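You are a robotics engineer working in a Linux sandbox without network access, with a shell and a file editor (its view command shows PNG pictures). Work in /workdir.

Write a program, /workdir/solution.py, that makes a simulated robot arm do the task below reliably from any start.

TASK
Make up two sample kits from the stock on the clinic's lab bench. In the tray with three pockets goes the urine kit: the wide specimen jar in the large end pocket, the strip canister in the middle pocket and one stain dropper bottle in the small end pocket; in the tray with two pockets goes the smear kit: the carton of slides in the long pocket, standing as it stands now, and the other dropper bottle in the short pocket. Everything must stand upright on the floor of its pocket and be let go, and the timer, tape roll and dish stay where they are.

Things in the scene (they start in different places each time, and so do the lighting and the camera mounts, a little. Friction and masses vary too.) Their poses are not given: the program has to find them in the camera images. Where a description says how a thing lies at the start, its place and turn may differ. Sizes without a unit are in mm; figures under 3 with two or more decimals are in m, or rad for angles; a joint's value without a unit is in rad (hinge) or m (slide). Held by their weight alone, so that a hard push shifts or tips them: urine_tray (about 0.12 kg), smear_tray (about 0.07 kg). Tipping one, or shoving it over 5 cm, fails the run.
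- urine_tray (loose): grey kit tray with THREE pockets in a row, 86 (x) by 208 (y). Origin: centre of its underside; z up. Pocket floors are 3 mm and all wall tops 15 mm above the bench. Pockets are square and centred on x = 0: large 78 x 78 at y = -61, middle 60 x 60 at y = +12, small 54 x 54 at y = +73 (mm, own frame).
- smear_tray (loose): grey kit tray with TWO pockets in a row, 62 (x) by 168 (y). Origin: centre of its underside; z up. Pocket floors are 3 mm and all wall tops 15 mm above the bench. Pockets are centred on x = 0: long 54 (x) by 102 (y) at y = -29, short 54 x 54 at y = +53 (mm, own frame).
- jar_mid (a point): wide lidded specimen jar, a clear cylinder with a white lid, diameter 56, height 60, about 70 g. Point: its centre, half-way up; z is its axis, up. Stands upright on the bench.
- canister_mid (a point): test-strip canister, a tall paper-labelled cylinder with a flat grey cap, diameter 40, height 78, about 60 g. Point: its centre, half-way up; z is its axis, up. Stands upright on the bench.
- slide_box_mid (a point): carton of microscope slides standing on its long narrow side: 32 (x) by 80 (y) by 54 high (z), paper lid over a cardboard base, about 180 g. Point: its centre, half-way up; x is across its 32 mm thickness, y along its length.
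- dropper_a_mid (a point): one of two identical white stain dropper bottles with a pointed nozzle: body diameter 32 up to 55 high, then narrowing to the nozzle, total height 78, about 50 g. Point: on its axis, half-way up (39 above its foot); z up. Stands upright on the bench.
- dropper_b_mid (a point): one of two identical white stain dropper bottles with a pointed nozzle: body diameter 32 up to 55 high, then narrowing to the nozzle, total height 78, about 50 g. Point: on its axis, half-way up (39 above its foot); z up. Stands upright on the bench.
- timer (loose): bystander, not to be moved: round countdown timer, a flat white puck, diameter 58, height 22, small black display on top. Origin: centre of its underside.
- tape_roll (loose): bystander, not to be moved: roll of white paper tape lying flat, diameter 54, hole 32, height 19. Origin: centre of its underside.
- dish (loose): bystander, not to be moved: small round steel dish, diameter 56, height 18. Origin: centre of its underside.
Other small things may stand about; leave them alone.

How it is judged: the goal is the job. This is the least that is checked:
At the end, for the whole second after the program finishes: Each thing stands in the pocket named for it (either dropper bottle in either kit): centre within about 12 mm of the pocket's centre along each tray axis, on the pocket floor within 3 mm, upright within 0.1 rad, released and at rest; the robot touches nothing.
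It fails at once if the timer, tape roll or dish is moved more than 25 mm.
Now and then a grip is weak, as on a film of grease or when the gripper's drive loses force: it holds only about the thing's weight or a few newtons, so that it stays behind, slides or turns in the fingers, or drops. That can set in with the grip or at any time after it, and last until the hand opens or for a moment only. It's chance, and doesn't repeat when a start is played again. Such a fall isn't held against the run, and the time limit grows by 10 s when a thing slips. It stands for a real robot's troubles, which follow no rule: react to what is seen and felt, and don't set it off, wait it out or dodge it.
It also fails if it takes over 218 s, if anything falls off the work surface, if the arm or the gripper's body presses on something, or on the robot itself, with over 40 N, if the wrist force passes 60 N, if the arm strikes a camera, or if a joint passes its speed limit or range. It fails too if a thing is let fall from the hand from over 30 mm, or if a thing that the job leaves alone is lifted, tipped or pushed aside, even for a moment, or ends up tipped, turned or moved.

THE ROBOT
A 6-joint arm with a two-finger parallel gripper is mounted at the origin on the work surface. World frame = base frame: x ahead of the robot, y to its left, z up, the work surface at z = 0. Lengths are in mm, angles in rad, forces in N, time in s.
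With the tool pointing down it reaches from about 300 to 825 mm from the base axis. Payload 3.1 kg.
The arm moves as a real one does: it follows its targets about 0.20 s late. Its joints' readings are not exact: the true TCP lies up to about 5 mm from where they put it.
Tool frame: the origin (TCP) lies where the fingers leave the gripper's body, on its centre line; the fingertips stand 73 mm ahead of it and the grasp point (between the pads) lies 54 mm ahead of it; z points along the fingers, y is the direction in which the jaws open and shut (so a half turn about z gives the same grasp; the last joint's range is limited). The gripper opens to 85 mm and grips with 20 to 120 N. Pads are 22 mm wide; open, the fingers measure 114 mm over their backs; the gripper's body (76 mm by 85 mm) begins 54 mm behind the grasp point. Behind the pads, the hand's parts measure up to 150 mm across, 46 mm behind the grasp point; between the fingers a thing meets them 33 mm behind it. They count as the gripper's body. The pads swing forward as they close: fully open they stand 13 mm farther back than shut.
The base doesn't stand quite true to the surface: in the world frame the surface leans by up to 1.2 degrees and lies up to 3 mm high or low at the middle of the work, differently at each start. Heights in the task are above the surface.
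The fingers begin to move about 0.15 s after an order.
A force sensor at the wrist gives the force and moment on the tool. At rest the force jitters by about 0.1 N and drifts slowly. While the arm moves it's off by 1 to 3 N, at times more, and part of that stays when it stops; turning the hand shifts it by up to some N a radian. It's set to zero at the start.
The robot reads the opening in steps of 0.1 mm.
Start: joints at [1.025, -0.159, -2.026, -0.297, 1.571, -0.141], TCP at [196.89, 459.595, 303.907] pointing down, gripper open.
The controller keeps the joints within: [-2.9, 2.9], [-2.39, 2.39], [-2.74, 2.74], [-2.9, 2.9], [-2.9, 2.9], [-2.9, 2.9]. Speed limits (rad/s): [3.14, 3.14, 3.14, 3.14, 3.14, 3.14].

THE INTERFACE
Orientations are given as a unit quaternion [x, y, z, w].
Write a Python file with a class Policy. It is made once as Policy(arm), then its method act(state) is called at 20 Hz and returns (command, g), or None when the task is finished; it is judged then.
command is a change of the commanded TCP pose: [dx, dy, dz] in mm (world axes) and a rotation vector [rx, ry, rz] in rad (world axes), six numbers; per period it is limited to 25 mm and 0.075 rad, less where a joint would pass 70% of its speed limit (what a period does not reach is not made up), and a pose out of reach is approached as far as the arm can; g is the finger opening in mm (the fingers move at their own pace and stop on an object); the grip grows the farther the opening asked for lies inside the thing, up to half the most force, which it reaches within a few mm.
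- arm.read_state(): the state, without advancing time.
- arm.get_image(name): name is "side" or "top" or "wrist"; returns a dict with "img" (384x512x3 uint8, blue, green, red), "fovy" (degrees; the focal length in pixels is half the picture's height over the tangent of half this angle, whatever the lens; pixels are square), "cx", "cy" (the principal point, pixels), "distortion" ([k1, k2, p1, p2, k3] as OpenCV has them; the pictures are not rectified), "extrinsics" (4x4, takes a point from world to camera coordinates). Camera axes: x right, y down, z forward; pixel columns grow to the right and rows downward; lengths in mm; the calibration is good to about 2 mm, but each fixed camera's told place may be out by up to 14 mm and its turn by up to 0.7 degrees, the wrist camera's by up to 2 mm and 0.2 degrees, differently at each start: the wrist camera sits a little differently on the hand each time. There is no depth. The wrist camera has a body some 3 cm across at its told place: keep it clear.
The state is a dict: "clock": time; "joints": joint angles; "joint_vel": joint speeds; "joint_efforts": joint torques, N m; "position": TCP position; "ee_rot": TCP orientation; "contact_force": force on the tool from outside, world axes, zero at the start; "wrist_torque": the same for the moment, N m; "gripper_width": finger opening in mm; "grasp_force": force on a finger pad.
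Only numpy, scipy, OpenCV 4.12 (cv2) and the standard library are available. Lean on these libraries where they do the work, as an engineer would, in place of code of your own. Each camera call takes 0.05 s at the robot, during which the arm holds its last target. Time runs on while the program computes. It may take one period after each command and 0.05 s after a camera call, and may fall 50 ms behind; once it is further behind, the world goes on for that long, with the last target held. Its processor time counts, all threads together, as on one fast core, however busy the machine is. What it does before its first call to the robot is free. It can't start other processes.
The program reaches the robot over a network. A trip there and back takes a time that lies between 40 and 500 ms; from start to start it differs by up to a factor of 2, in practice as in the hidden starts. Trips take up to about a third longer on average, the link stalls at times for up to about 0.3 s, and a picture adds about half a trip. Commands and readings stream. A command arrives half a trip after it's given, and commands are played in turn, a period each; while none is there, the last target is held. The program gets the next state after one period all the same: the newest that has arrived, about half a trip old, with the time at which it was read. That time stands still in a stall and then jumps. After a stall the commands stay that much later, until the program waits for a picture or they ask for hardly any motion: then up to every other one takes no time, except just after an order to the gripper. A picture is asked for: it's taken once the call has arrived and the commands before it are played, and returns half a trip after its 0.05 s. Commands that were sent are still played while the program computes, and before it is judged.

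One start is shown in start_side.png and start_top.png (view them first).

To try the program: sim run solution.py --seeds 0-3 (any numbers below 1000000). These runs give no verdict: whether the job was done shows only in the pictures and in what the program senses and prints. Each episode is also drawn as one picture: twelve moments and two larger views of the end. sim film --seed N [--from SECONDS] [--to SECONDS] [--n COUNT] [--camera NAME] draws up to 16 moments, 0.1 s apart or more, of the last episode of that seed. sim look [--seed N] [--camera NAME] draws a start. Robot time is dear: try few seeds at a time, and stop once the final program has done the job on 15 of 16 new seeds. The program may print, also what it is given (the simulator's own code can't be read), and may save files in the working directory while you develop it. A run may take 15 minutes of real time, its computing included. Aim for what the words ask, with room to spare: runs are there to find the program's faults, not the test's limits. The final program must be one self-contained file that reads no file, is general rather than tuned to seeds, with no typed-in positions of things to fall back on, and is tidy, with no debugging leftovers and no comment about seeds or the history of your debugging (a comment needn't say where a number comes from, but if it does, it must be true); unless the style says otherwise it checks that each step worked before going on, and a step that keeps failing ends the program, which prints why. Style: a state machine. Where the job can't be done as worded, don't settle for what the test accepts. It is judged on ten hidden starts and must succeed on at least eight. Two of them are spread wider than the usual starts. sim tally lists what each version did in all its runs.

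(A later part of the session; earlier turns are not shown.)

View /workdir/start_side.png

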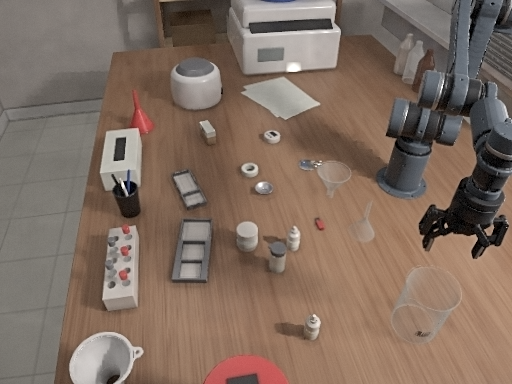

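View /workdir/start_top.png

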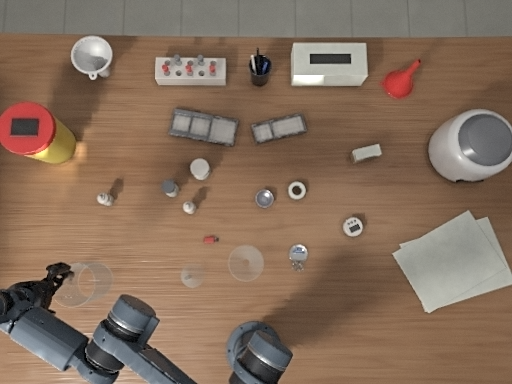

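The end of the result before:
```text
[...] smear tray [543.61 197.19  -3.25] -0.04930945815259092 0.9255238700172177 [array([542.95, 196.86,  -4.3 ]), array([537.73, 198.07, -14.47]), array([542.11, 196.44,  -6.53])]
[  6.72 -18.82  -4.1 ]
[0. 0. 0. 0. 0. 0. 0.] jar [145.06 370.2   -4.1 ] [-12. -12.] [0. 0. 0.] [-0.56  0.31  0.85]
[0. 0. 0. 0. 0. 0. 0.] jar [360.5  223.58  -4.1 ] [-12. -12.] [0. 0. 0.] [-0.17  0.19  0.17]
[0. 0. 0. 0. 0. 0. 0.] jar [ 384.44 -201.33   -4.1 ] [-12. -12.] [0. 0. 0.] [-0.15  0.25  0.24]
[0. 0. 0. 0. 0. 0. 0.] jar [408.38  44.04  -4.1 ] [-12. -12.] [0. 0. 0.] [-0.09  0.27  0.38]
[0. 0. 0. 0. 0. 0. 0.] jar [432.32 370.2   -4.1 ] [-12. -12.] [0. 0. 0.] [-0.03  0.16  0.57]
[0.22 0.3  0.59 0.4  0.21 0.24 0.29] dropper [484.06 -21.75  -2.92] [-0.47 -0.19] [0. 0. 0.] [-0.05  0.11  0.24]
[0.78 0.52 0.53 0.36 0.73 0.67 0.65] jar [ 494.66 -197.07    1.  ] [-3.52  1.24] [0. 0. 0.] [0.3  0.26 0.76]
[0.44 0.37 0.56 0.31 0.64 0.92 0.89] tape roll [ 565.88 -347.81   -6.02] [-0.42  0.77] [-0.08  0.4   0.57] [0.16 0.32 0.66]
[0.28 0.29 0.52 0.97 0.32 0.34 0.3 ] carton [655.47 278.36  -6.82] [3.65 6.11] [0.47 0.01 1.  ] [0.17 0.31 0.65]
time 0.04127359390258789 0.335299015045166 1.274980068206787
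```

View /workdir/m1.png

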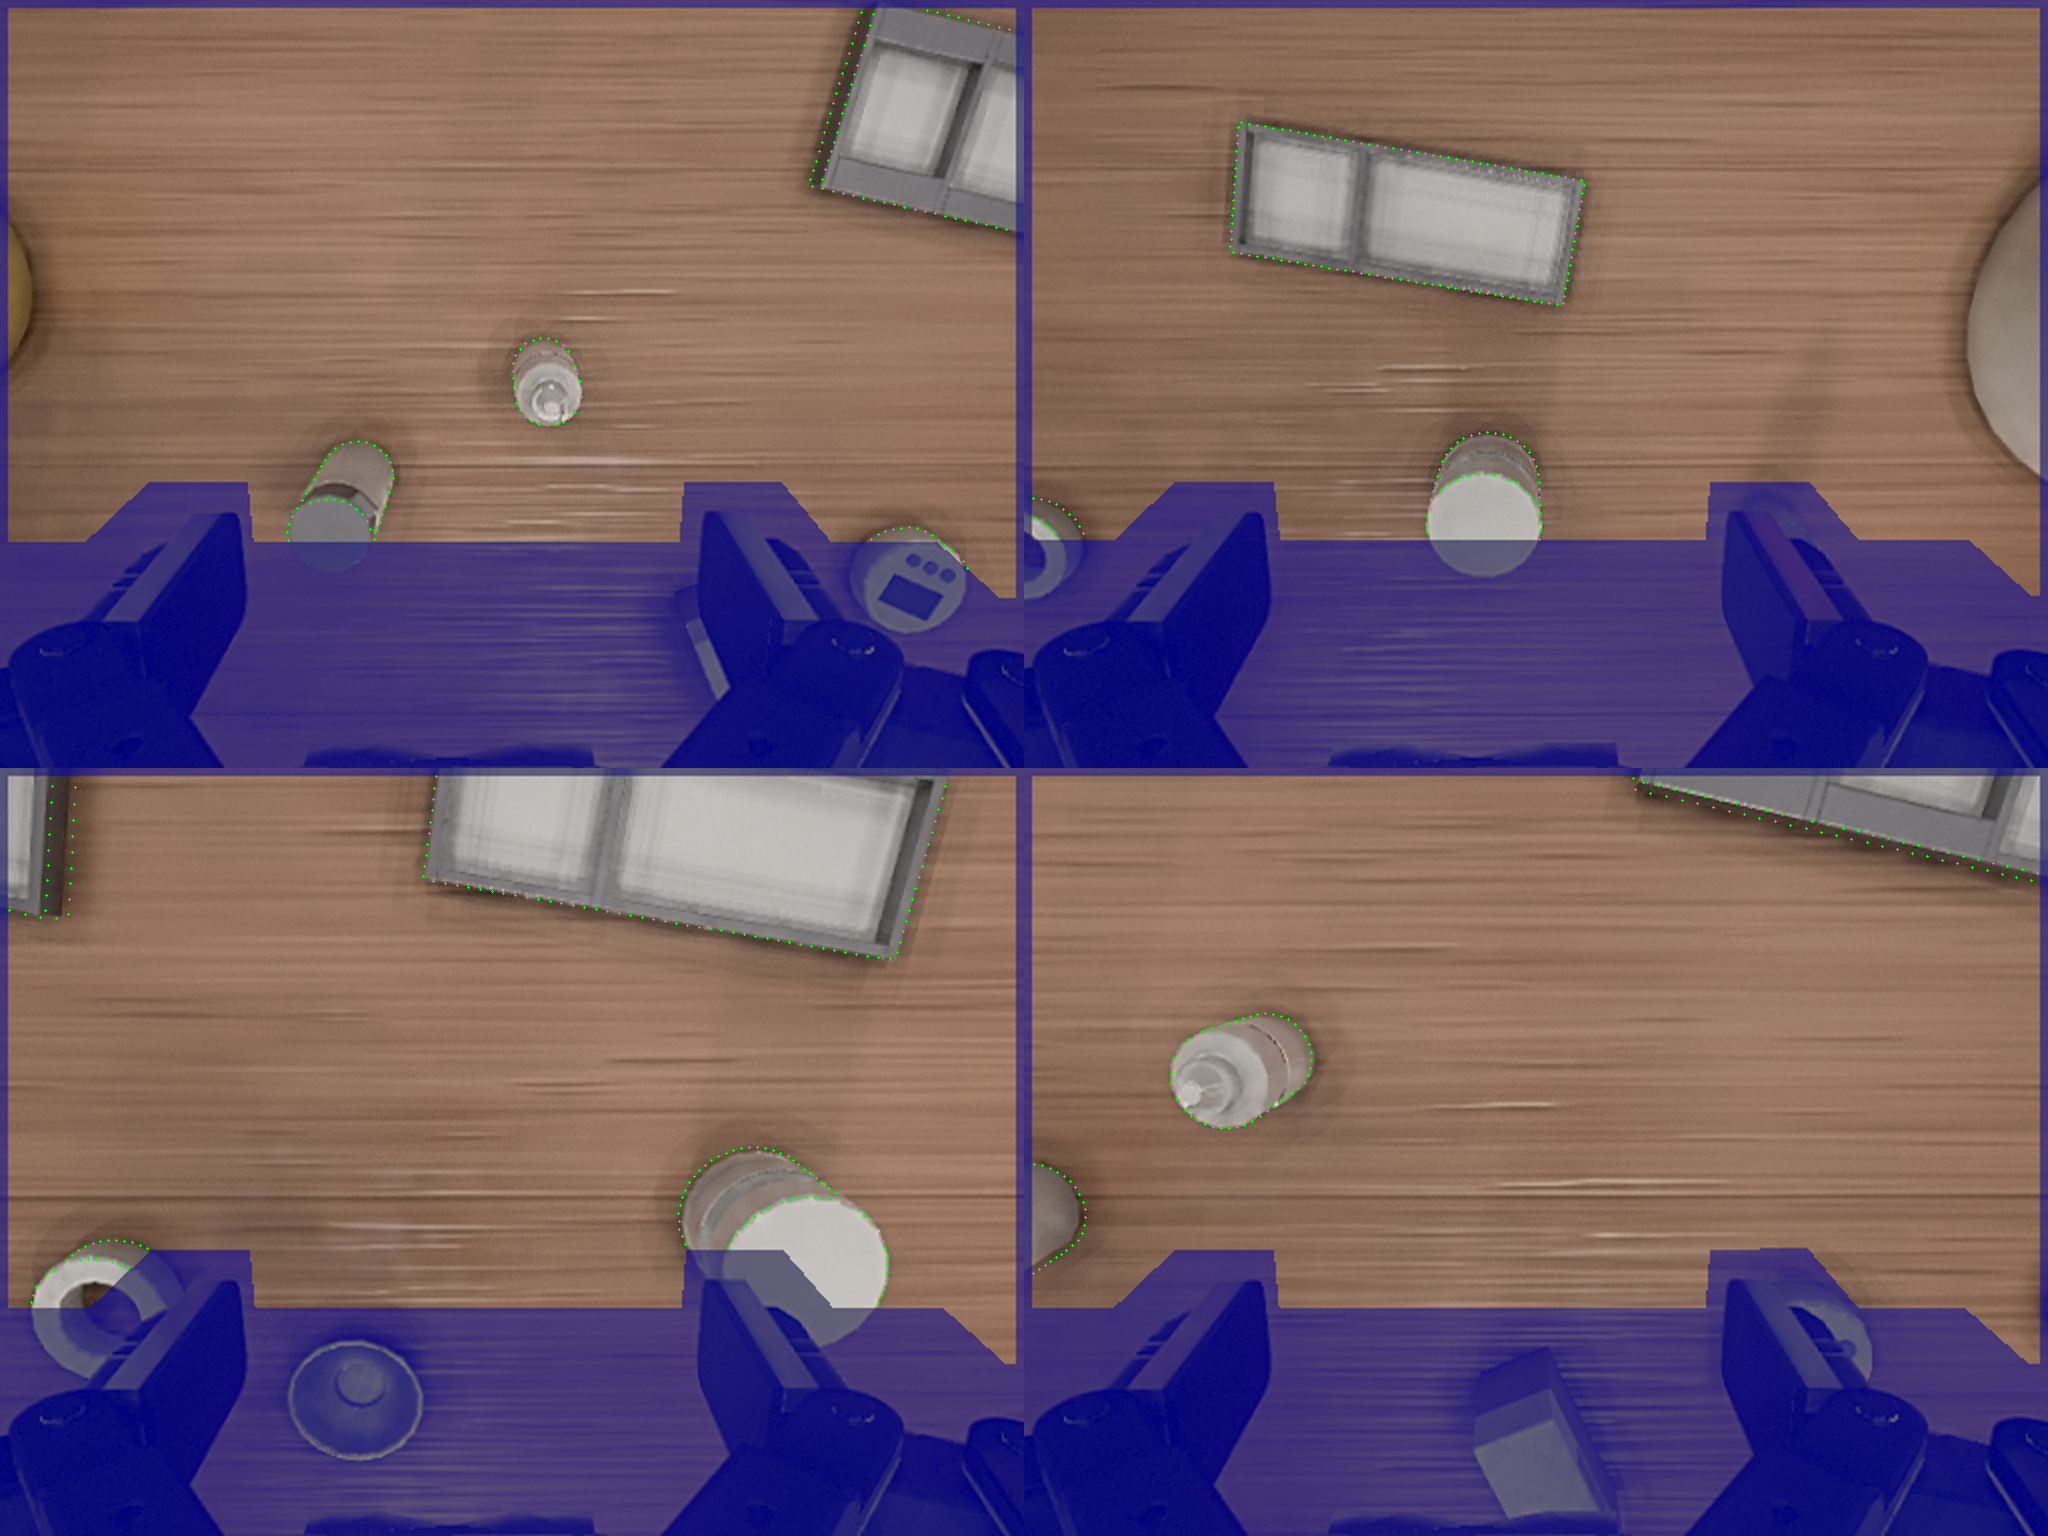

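```bash
cd /workdir; cat > robot.py <<'E'


# ---------------------------------------------------------------- arm and hand

PERIOD = 0.05
GRASP_POINT = 54.0
OPEN = 85.0
SHOULDER, UPPER_ARM, FOREARM, SIDE_OFFSET, WRIST_LINK, HAND_LINK = 234.2, 338.0, 356.4, 70.3, 207.6, 159.9
JOINT_RANGE = np.array([2.9, 2.39, 2.74, 2.9, 2.9, 2.9])
DOWN = np.diag([1.0, -1.0, -1.0])


def pose_of(point, yaw, tilt=(0.0, 0.0)):
    """A hand pose: the grasp point, the lean from pointing down (rotation vector, x and y), and the yaw."""
    return np.r_[point, tilt, yaw].astype(float)


def tool_frame(pose):
    """Rotation and TCP position of a hand pose."""
    rot = cv2.Rodrigues(np.array([pose[3], pose[4], 0.0]))[0] @ turn(pose[5]) @ DOWN
    return rot, pose[:3] - GRASP_POINT * rot[:, 2]


def pose_from(rot, point):
    """The hand pose with this rotation and grasp point, its yaw in the last joint's range."""
    axis = np.cross(-UP, rot[:, 2])
    sine = np.linalg.norm(axis)
    tilt = axis * np.arctan2(sine, -rot[2, 2]) / max(sine, 1e-9)
    level = cv2.Rodrigues(-tilt)[0] @ rot
    bearing = np.arctan2(point[1], point[0]) - 0.13
    return pose_of(point, bearing + wrap(np.arctan2(level[1, 0], level[0, 0]) - bearing), tilt[:2])


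def wrap(angle):
    return (angle + np.pi) % (2 * np.pi) - np.pi


def hand_blocks(opening):
    """The parts of the hand that the wrist camera can see, as boxes in the tool frame."""
    half, tip = opening / 2, fingertip(opening)
    blocks = [block((-14, 14), (-45, 45), (-10, 0))]
    for s in (1, -1):
        blocks += [block((-12, 12), (s * (half - 2), s * (half + 15)), (tip - 38, tip + 2)),
                   block((-15, 15), (s * (half + 6), s * (half + 24)), (0, tip - 28)),
                   np.vstack([block((-21, 21), (s * (half + 2), s * 77), (tip - 46, tip - 50)),
                              block((-21, 21), (s * 12, s * 77), (-25,))])]
    return blocks


def fingertip(opening):
    return 73 - 13 * (opening / OPEN) ** 2
E
cat > v1.py <<'E'

class Policy:
    def __init__(s,arm):
        s.arm=arm; s.gen=None; s.g=85; s.rec=[]; s.log=[]; s.tag=''
    def act(s,st):
        s.st=st; s.log.append(dict(st,tag=s.tag,g=s.g,cmd=getattr(s,'pose',None)))
        if s.gen is None:
            s.sync(); s.gen=s.run()
        r=next(s.gen,None)
        if r is None:
            import pickle,time
            pickle.dump((s.rec,s.log),open('data/v1_%d.pkl'%(time.time()*1000),'wb'))
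        return r
    def read(s):
        rot=Rotation.from_quat(s.st['ee_rot']).as_matrix()
        return pose_from(rot,s.st['position']+GRASP_POINT*rot[:,2])
    def sync(s): s.pose=s.read()
    def step(s,pose):
        (r0,p0),(r1,p1)=tool_frame(s.pose),tool_frame(pose); s.pose=pose
        return np.r_[p1-p0,cv2.Rodrigues(r1@r0.T)[0].ravel()],s.g
    def move(s,pose,v=300):
        a=s.pose;d=pose-a
        n=int(max(np.linalg.norm(d[:3])/v*1.57,np.linalg.norm(d[3:])/0.85,0.5)*20)+1
        for u in 0.5-0.5*np.cos(np.linspace(0,np.pi,n+1)[1:]): yield s.step(a+d*u)
    def wait(s,n):
        for i in range(n): yield s.step(s.pose)
    def settle(s,sync=True):
        for i in range(60):
            yield s.step(s.pose)
            if i>6 and np.abs(s.st['joint_vel']).max()<0.015: break
        e=s.read()-s.pose
        if np.abs(e[:3]).max()>1: print('   settle err',e)
        if sync: s.sync()
    def look(s,n='wrist'):
        im=s.arm.get_image(n); s.rec.append(dict(im,name=n,st=s.st,tag=s.tag))
        v=View(im)
        if n=='wrist':
            rot,p=tool_frame(s.read())
            for b in hand_blocks(s.st['gripper_width']): v.paint(v.valid,b@rot.T+p,0)
        return v
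    def run(s):
        np.set_printoptions(precision=2,suppress=True,linewidth=200)
        s.tag='survey'
        top=s.look('top'); rough=rough_trays(top); spots=rough_spots(top,rough)
        V=[]
        for p in [(490,350,350),(600,200,350),(480,100,350),(480,-100,350),(600,-200,350),(490,-350,350)]:
            yield from s.move(pose_of(p,0)); yield from s.settle(); V.append(s.look())
        trays=[orient_tray(refine(search([t],V,30),V,standing(t.kind,10)),V) for t in rough]
        off=np.mean([a.pos-b.pos for a,b in zip(trays,rough)],axis=0)
        C=[]
        for sp in spots:
            c=[]
            for kind in LOOSE:
                p=top.at_height(sp,kind.height*(.9 if kind is CARTON else .55))*[1,1,0]+off
                g=[Thing(kind,p,turn(y)) for y in ([0] if kind.round else np.arange(0,np.pi,np.pi/12))]
                c.append(refine(search(g,V,12),V,standing(kind,3)))
            C.append(c)
        S=np.array([[t.score for t in c] for c in C]); print(S)
        i,j=linear_sum_assignment(-S.T); things=[C[b][a] for a,b in zip(i,j)]
        for t in trays+things: print(t.kind.name,t.pos,round(t.yaw,2),round(t.score,2),top_looks(t,V))
        for k,t in enumerate(trays):
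            s.tag='tray%d'%k
            y=wrap(2*t.yaw)/2
            yield from s.move(pose_of(t.pos+turn(y)@[-35,0,150],y)); yield from s.settle()
            v=s.look(); trays[k]=refine(search([t],[v],9),[v],standing(t.kind,10)); print('close',trays[k].pos,trays[k].yaw,trays[k].score)
        for t,tray,py,zg in zip(things,[trays[k] for k in (0,0,0,1,1)],(-61,12,73,53,-29),(42,56,52,52,44)):
            n=t.kind.name
            if t.kind.round:
                def clr(y):
                    pts=np.array([t.pos+turn(y)@[0,sg*(t.kind.width/2+18),0] for sg in (1,-1)])
                    return min(60,min(np.linalg.norm(pts-o.pos,axis=1).min()-o.kind.length/2 for o in things if o is not t))-3*abs(abs(y)-np.pi/2)
                yaw=max(np.arange(-1.6,1.7,.2),key=clr)
            else: yaw=wrap(2*(t.yaw+np.pi/2))/2
            s.tag='sightA '+n; s.g=85
            yield from s.move(pose_of(t.pos+turn(yaw)@[-70,0,140],yaw)); yield from s.settle(); a=s.look()
            s.tag='sightB '+n
            yield from s.move(pose_of(t.pos+[0,0,130],yaw)); yield from s.settle(); b=s.look()
            f=standing(t.kind,10)
            t2=refine(search([t],[a,b],12),[a,b],f); print(n,'survey',t.pos,'AB',t2.pos,round(t2.score,2),'A',refine(t2,[a],f).pos,'B',refine(t2,[b],f).pos)
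            t.pos=t2.pos;t.rot=t2.rot
            if not t.kind.round: yaw+=wrap(2*(t.yaw+np.pi/2-yaw))/2
            s.g=min(85,t.kind.width+22); s.tag='descend '+n
            yield from s.move(pose_of(t.pos+[0,0,115],yaw)); yield from s.move(pose_of(t.pos+[0,0,zg],yaw),120); yield from s.settle()
            s.look(); s.tag='close '+n; s.g=t.kind.width-10
            yield from s.wait(24); print('  grip',s.st['gripper_width'],s.st['grasp_force'],s.st['contact_force']); s.look()
            s.tag='lift '+n
            yield from s.move(pose_of(t.pos+[0,0,zg+100],yaw),150); yield from s.settle(); s.look()
            print('  lifted',s.st['gripper_width'],s.st['grasp_force'],s.st['contact_force'])
            goal=tray.world([0,py,3]); y2=yaw+wrap(2*(tray.yaw+np.pi/2-yaw))/2
            if abs(y2)>2.3: y2-=np.sign(y2)*np.pi
            s.tag='carry '+n
            yield from s.move(pose_of(goal+[0,0,zg+100],y2),250); yield from s.move(pose_of(goal+[0,0,zg+25],y2),150);yield from s.settle(); s.look()
            print('  carried',s.st['gripper_width'],s.st['grasp_force'],s.st['contact_force'])
            s.tag='touch '+n
            yield from s.move(pose_of(goal+[0,0,zg+8],y2),60); yield from s.wait(8)
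            f0=s.st['contact_force'][2]; z0=s.pose[2]
            for i in range(90):
                yield s.step(s.pose-[0,0,.2,0,0,0])
                if s.st['contact_force'][2]-f0>4: break
            print('  touch at',s.read()[2]-goal[2]-zg,'cmd',s.pose[2]-goal[2]-zg)
            yield from s.wait(14); print('  force',s.st['contact_force'][2]-f0,s.read()[2]-goal[2]-zg)
            yield s.step(s.pose+[0,0,1,0,0,0]); yield from s.wait(10)
            s.tag='release '+n; s.g=min(85,t.kind.width+20); yield from s.wait(16); s.look()
            yield from s.move(pose_of(goal+[0,0,135],y2),150); s.g=85; yield from s.settle(); s.tag='check '+n; v=s.look()
            t.pos=goal; t.rot=tray.rot
            t2=refine(search([t],[v],9),[v],standing(t.kind,1)); print('  check',t2.pos-goal,t2.score)
        s.tag='end'
        yield from s.move(pose_of((400,350,300),0.5)); yield from s.settle(); s.look('top'); s.look('side')
E
cat vision.py robot.py v1.py > probe.py; sim run probe.py --seeds 10-11
```

```text
seed 10: ran (139.64 s, 2.06 s of it while the program computed)
  peaks (forces smoothed over 0.04 s; joint_speed as a share of its limit): {'wrist_N': 10.94, 'joint_speed': 0.41}
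  printed:
       settle err [ 3.29  3.23  5.35 -0.   -0.01 -0.  ]
       settle err [ 1.43 -2.44  0.02 -0.   -0.   -0.  ]
       settle err [-1.66 -0.54 -0.93 -0.    0.   -0.  ]
       settle err [ 1.39  1.38  1.    0.   -0.    0.  ]
       settle err [-0.59 -1.19 -0.48 -0.    0.   -0.  ]
    [[0.   0.   0.   0.   0.   0.   0.   0.  ]
     [0.   0.   0.   0.   0.   0.   0.   0.  ]
     [0.   0.   0.   0.   0.   0.   0.   0.  ]
     [0.56 0.52 0.57 0.57 0.57 0.7  0.77 0.94]
     [0.3  0.31 0.79 0.79 0.38 0.28 0.34 0.36]
     [0.91 0.55 0.48 0.48 0.36 0.65 0.61 0.63]
     [0.5  0.5  0.67 0.67 0.42 0.84 0.96 0.98]
     [0.41 0.81 0.46 0.46 0.27 0.42 0.4  0.34]
     [0.47 0.46 0.65 0.65 0.31 0.7  0.86 1.  ]
     [0.42 0.49 0.45 0.45 0.33 0.61 0.88 0.97]
     [0.23 0.32 0.88 0.88 0.29 0.25 0.28 0.29]
     [0.28 0.38 0.52 0.52 0.98 0.36 0.3  0.43]]
    urine tray [675.64 178.24  -2.76] -0.18 0.99 [0.33 0.16 1.  ]
    smear tray [593.29 -77.51  -3.6 ] 0.17 0.93 [0.42 0.1  1.  ]
    jar [ 390.77 -236.96   -3.41] 0.0 0.91 [0.47 0.01 1.  ]
    canister [430.19  -0.63  -3.31] 0.0 0.81 [0.13 0.   1.  ]
    dropper [ 520.89 -357.99   -4.01] 0.0 0.88 [0.27 0.16 0.71]
    dropper [305.16 329.09   8.45] 0.0 0.79 [0.23 0.15 0.5 ]
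    carton [544.62 366.42  -1.25] 1.05 0.98 [0.38 0.01 0.88]
    timer [404.44 207.65  -0.12] 0.0 0.84 [-0.01  0.36  0.98]
    tape roll [491.76 -93.83  -3.1 ] 0.0 0.88 [-0.21  0.45  0.36]
    dish [ 476.53 -188.81   -3.25] 0.0 1.0 [-0.01  0.19  1.  ]
    close [675.93 177.97  -4.35] -0.17865602322932797 0.9928067326545715
    close [592.95 -78.25  -5.21] 0.1682397585783753 0.9937766790390015
       settle err [0.02 1.16 0.31 0.   0.   0.  ]
       settle err [-0.14  1.14 -0.85  0.   -0.    0.  ]
    jar survey [ 390.77 -236.96   -3.41] AB [ 391.5  -238.93   -4.08] 0.94 A [ 391.73 -238.91   -4.88] B [ 390.23 -239.54   -6.43]
       settle err [ 0.   -1.4   0.85 -0.    0.   -0.  ]
      grip 54.85999999999999 63.51897954940796 [0.33 0.34 3.07]
       settle err [-0.94 -0.12 -1.38  0.    0.   -0.  ]
      lifted 54.85999999999999 63.25276851654053 [ 0.35  0.32 -0.72]
       settle err [ 1.18  0.21  1.9   0.   -0.    0.  ]
      carried 54.85999999999999 63.128918409347534 [ 0.08 -0.5  -0.61]
      touch at -0.5670784093228747 cmd -2.200000000000145
      force 10.568929007510846 -0.6195040771907401
       settle err [-0.61 -0.24 -1.89 -0.    0.   -0.  ]
      check [-0.58 -1.1  -5.72] 0.6487042307853699
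       settle err [ 0.6   0.51  1.62 -0.   -0.    0.  ]
    canister survey [430.19  -0.63  -3.31] AB [432.99  -0.85  -4.27] 0.82 A [433.11  -1.43  -8.84] B [433.41   0.98  -7.62]
      grip 38.87 60.19177436828613 [ 3.83 -0.47  2.33]
       settle err [-0.75  0.74 -1.58  0.    0.    0.  ]
      lifted 38.87 60.1224410533905 [ 3.84 -0.31 -0.36]
       settle err [ 0.84 -0.6   2.21 -0.   -0.   -0.  ]
      carried 38.87 60.06758451461792 [ 3.78 -0.52 -0.42]
      touch at -2.949061530883199 cmd -4.600000000000179
      force 9.867810882112805 -2.991916764118848
       settle err [-0.55 -0.01 -2.12  0.    0.    0.  ]
      check [ 0.64 -5.39  6.74] 0.45955243706703186
       settle err [ 0.27  0.13  1.25 -0.   -0.   -0.  ]
    dropper survey [ 520.89 -357.99   -4.01] AB [ 524.42 -357.69   -4.01] 0.93 A [ 524.46 -357.87   -7.47] B [ 524.62 -357.27   -4.5 ]
      grip 30.029999999999998 59.557353258132935 [ 3.57 -0.29  2.18]
       settle err [-0.14  0.68 -1.6   0.    0.    0.  ]
      lifted 30.029999999999998 59.30239498615265 [ 3.98 -0.36 -0.49]
       settle err [ 0.25 -0.6   1.95 -0.   -0.   -0.  ]
      carried 30.029999999999998 59.278358817100525 [ 3.9  -0.59 -0.42]
      touch at 2.593200056895469 cmd 0.9999999999999005
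      force 8.98138750281977 2.5216393644021906
       settle err [-0.61  0.35 -1.96  0.    0.    0.  ]
      check [1.61 1.15 0.18] 0.6210873126983643
       settle err [ 1.41 -0.28  1.57  0.   -0.   -0.  ]
       settle err [-1.23  0.4  -0.52 -0.    0.    0.  ]
    dropper survey [305.16 329.09   8.45] AB [305.72 327.93   5.25] 0.99 A [305.86 327.79   2.39] B [305.54 327.6    6.55]
      grip 29.899999999999995 59.61050033569336 [ 4.05 -0.2   2.38]
       settle err [-0.26 -0.85 -1.72 -0.    0.   -0.  ]
      lifted 29.899999999999995 59.33909833431244 [ 3.79 -0.42 -0.43]
       settle err [ 0.51  0.74  2.1   0.   -0.    0.  ]
      carried 29.899999999999995 59.304662346839905 [ 3.93 -0.02 -0.37]
      touch at 3.8796013901587685 cmd 2.1999999999999176
      force 10.45555195890156 3.7754933963504413
       settle err [-0.95  0.07 -1.95  0.    0.    0.  ]
      check [1.44 1.79 0.3 ] 0.6036417484283447
       settle err [ 0.6  -0.51  1.18  0.   -0.   -0.  ]
       settle err [-1.03  2.08  0.13  0.    0.    0.  ]
    carton survey [544.62 366.42  -1.25] AB [545.   366.17  -0.9 ] 0.99 A [544.84 366.1   -1.3 ] B [545.12 366.39  -0.96]
       settle err [ 1.1  -1.43  0.6  -0.   -0.   -0.  ]
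      grip 30.939999999999998 59.79747533798218 [2.32 0.94 1.9 ]
       settle err [ 0.29 -1.44 -1.84 -0.    0.   -0.  ]
      lifted 30.939999999999998 59.45486068725586 [ 2.62  0.93 -1.97]
       settle err [-0.05  0.73  2.07  0.   -0.    0.  ]
      carried 30.939999999999998 59.43678259849548 [ 3.74 -0.05 -1.87]
      touch at 0.7056932888806031 cmd -0.6000000000001222
      force 11.019749959965456 0.5030590154771275
       settle err [-0.79  0.69 -1.99  0.    0.    0.  ]
      check [ 2.81 -4.19 -2.82] 0.6084123253822327
seed 11: ran (148.27 s, 1.84 s of it while the program computed)
  peaks (forces smoothed over 0.04 s; joint_speed as a share of its limit): {'wrist_N': 12.57, 'joint_speed': 0.45}
  printed:
       settle err [ 0.58  1.88  7.85 -0.01 -0.02  0.  ]
       settle err [-0.36  1.22 -0.03  0.    0.   -0.  ]
       settle err [-1.68 -0.06 -0.99 -0.    0.   -0.  ]
       settle err [ 1.23 -0.08  1.1   0.   -0.    0.  ]
    [[0.   0.   0.   0.   0.   0.   0.   0.  ]
     [0.47 0.43 0.61 0.61 0.43 0.72 0.94 0.97]
     [0.36 0.28 0.44 0.44 0.96 0.44 0.41 0.51]
     [0.4  0.9  0.5  0.5  0.31 0.35 0.35 0.35]
     [0.47 0.39 0.63 0.63 0.35 0.68 0.85 0.99]
     [0.95 0.5  0.48 0.48 0.3  0.69 0.61 0.55]
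     [0.24 0.34 0.99 0.99 0.3  0.27 0.32 0.32]
     [0.54 0.58 0.69 0.69 0.36 0.95 0.96 0.99]
     [0.26 0.34 0.99 0.99 0.26 0.24 0.27 0.29]]
    urine tray [659.46 244.09  -4.34] -0.24 0.99 [0.4  0.15 1.  ]
    smear tray [603.55 -90.74  -3.66] -0.19 0.98 [0.43 0.1  1.  ]
    jar [482.8  -61.1   -3.88] 0.0 0.95 [0.52 0.01 1.  ]
    canister [428.38 200.26  -7.32] 0.0 0.9 [0.13 0.01 1.  ]
    dropper [550.16 169.84  -2.71] 0.0 0.99 [0.3  0.19 0.77]
    dropper [530.4  311.2   -4.07] 0.0 0.99 [0.27 0.17 0.69]
    carton [359.61 249.1   -8.55] 2.11 0.96 [0.52 0.01 0.96]
    timer [ 551.31 -320.95   -5.03] 0.0 0.95 [0.08 0.39 1.  ]
    tape roll [ 349.21 -301.39   -4.86] 0.0 0.94 [-0.05  0.39  0.51]
    dish [ 467.69 -209.12   -4.63] 0.0 0.99 [0.21 0.11 1.  ]
    close [658.85 245.02  -7.03] -0.24114828514194478 0.9933589696884155
    close [603.28 -89.94  -5.06] -0.19130364279900108 0.9953797459602356
    jar survey [482.8  -61.1   -3.88] AB [482.83 -57.78  -7.27] 0.98 A [482.66 -57.98  -8.44] B [483.21 -56.64  -9.3 ]
      grip 55.9 4.950286075472832 [-0.35  3.55 -0.78]
       settle err [-0.85  0.41 -1.86  0.    0.    0.  ]
      lifted 46.019999999999996 0.0 [-0.26  3.39 -0.65]
       settle err [ 1.   -0.28  2.31 -0.   -0.   -0.  ]
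      carried 46.019999999999996 0.0 [ 0.26  3.56 -0.4 ]
      touch at -8.810700566714885 cmd -10.000000000000185
      force 0.24432722588435846 -10.828462108421636
       settle err [-0.46 -0.5  -1.7  -0.    0.   -0.  ]
      check [-10.14 -13.91  10.97] 0.35498666763305664
       settle err [ 0.72  1.3   1.84  0.   -0.    0.  ]
       settle err [-0.67 -2.06 -1.05 -0.    0.   -0.  ]
    canister survey [428.38 200.26  -7.32] AB [427.6 201.3 -10. ] 0.86 A [427.85 201.05 -13.35] B [426.97 202.04 -11.65]
       settle err [ 0.21  1.22  0.45  0.   -0.    0.  ]
      grip 38.87 60.35668730735779 [-1.41  2.46  1.2 ]
       settle err [-1.36  0.74 -1.98  0.    0.    0.  ]
      lifted 38.87 60.214784145355225 [-1.27  2.22 -1.02]
       settle err [ 1.39 -0.82  2.48 -0.   -0.   -0.  ]
      carried 38.87 60.53407430648804 [ 0.21  3.64 -0.67]
      touch at 2.976931838905884 cmd 0.7999999999998977
      force 11.350056173297636 2.885501466481827
       settle err [-0.54 -0.01 -1.83 -0.    0.    0.  ]
      check [ 0.31  0.92 -6.08] 0.46474817395210266
       settle err [ 0.5   0.3   1.64  0.   -0.   -0.  ]
    dropper survey [550.16 169.84  -2.71] AB [551.12 169.63  -4.7 ] 1.0 A [551.19 169.64  -7.36] B [550.99 169.67  -4.58]
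      grip 30.029999999999998 59.44802105426788 [-1.25  0.93  1.3 ]
       settle err [-0.41 -0.4  -1.52 -0.    0.   -0.  ]
      lifted 30.029999999999998 59.31972026824951 [-1.35  0.49 -0.84]
       settle err [ 0.51  0.28  1.87  0.   -0.    0.  ]
      carried 30.029999999999998 59.3306565284729 [ 0.17 -0.18 -0.56]
      touch at 1.5531885106977654 cmd -0.40000000000011937
      force 10.859593632818477 1.4545286943612297
       settle err [-0.31 -0.47 -2.03 -0.    0.   -0.  ]
      check [ 2.02 -0.1  -0.1 ] 0.5657351016998291
       settle err [ 0.5   0.14  1.77 -0.    0.    0.  ]
    dropper survey [530.4  311.2   -4.07] AB [529.98 314.97  -6.11] 0.99 A [529.88 314.96  -9.02] B [530.1 314.6  -4.7]
      grip 29.899999999999995 59.59897756576538 [0.01 3.59 1.34]
       settle err [-0.47 -0.27 -1.64 -0.    0.    0.  ]
      lifted 29.899999999999995 59.418736696243286 [-0.18  3.48 -0.81]
       settle err [ 0.76  0.09  1.9   0.   -0.   -0.  ]
      carried 29.899999999999995 59.34378683567047 [ 0.08  3.55 -0.88]
      touch at 2.157118195485232 cmd 0.19999999999988916
      force 12.98385269764995 2.085097061447861
       settle err [-0.82 -0.28 -1.82  0.    0.    0.  ]
      check [ 0.44  1.62 -0.02] 0.5219199657440186
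       settle err [ 0.83  0.31  1.42  0.    0.   -0.  ]
       settle err [-1.52 -0.26 -0.91 -0.    0.    0.  ]
    carton survey [359.61 249.1   -8.55] AB [360.16 247.54  -9.09] 0.99 A [360.26 247.46  -9.27] B [360.02 247.63  -9.2 ]
       settle err [ 1.15  0.34  0.77 -0.   -0.   -0.  ]
      grip 30.939999999999998 59.61581468582153 [-1.02  0.44  1.88]
       settle err [-0.92 -0.21 -1.6  -0.    0.   -0.  ]
      lifted 30.939999999999998 59.385958313941956 [-1.19  0.39 -2.05]
       settle err [ 1.16  0.18  2.33  0.   -0.    0.  ]
      carried 30.939999999999998 59.40000057220459 [ 0.31 -0.38 -1.82]
      touch at 0.24815959862665693 cmd -1.4000000000001336
      force 13.701117872597539 0.20279247831462754
       settle err [-0.82  0.48 -2.05  0.    0.    0.  ]
      check [ 2.26 -1.46  0.54] 0.7098479866981506
       settle err [ 0.38 -1.35  0.86 -0.   -0.   -0.  ]
seed 10 drawn, picture: /workdir/pics/film_7_10.png
seed 11 drawn, picture: /workdir/pics/film_7_11.png
2 run
```

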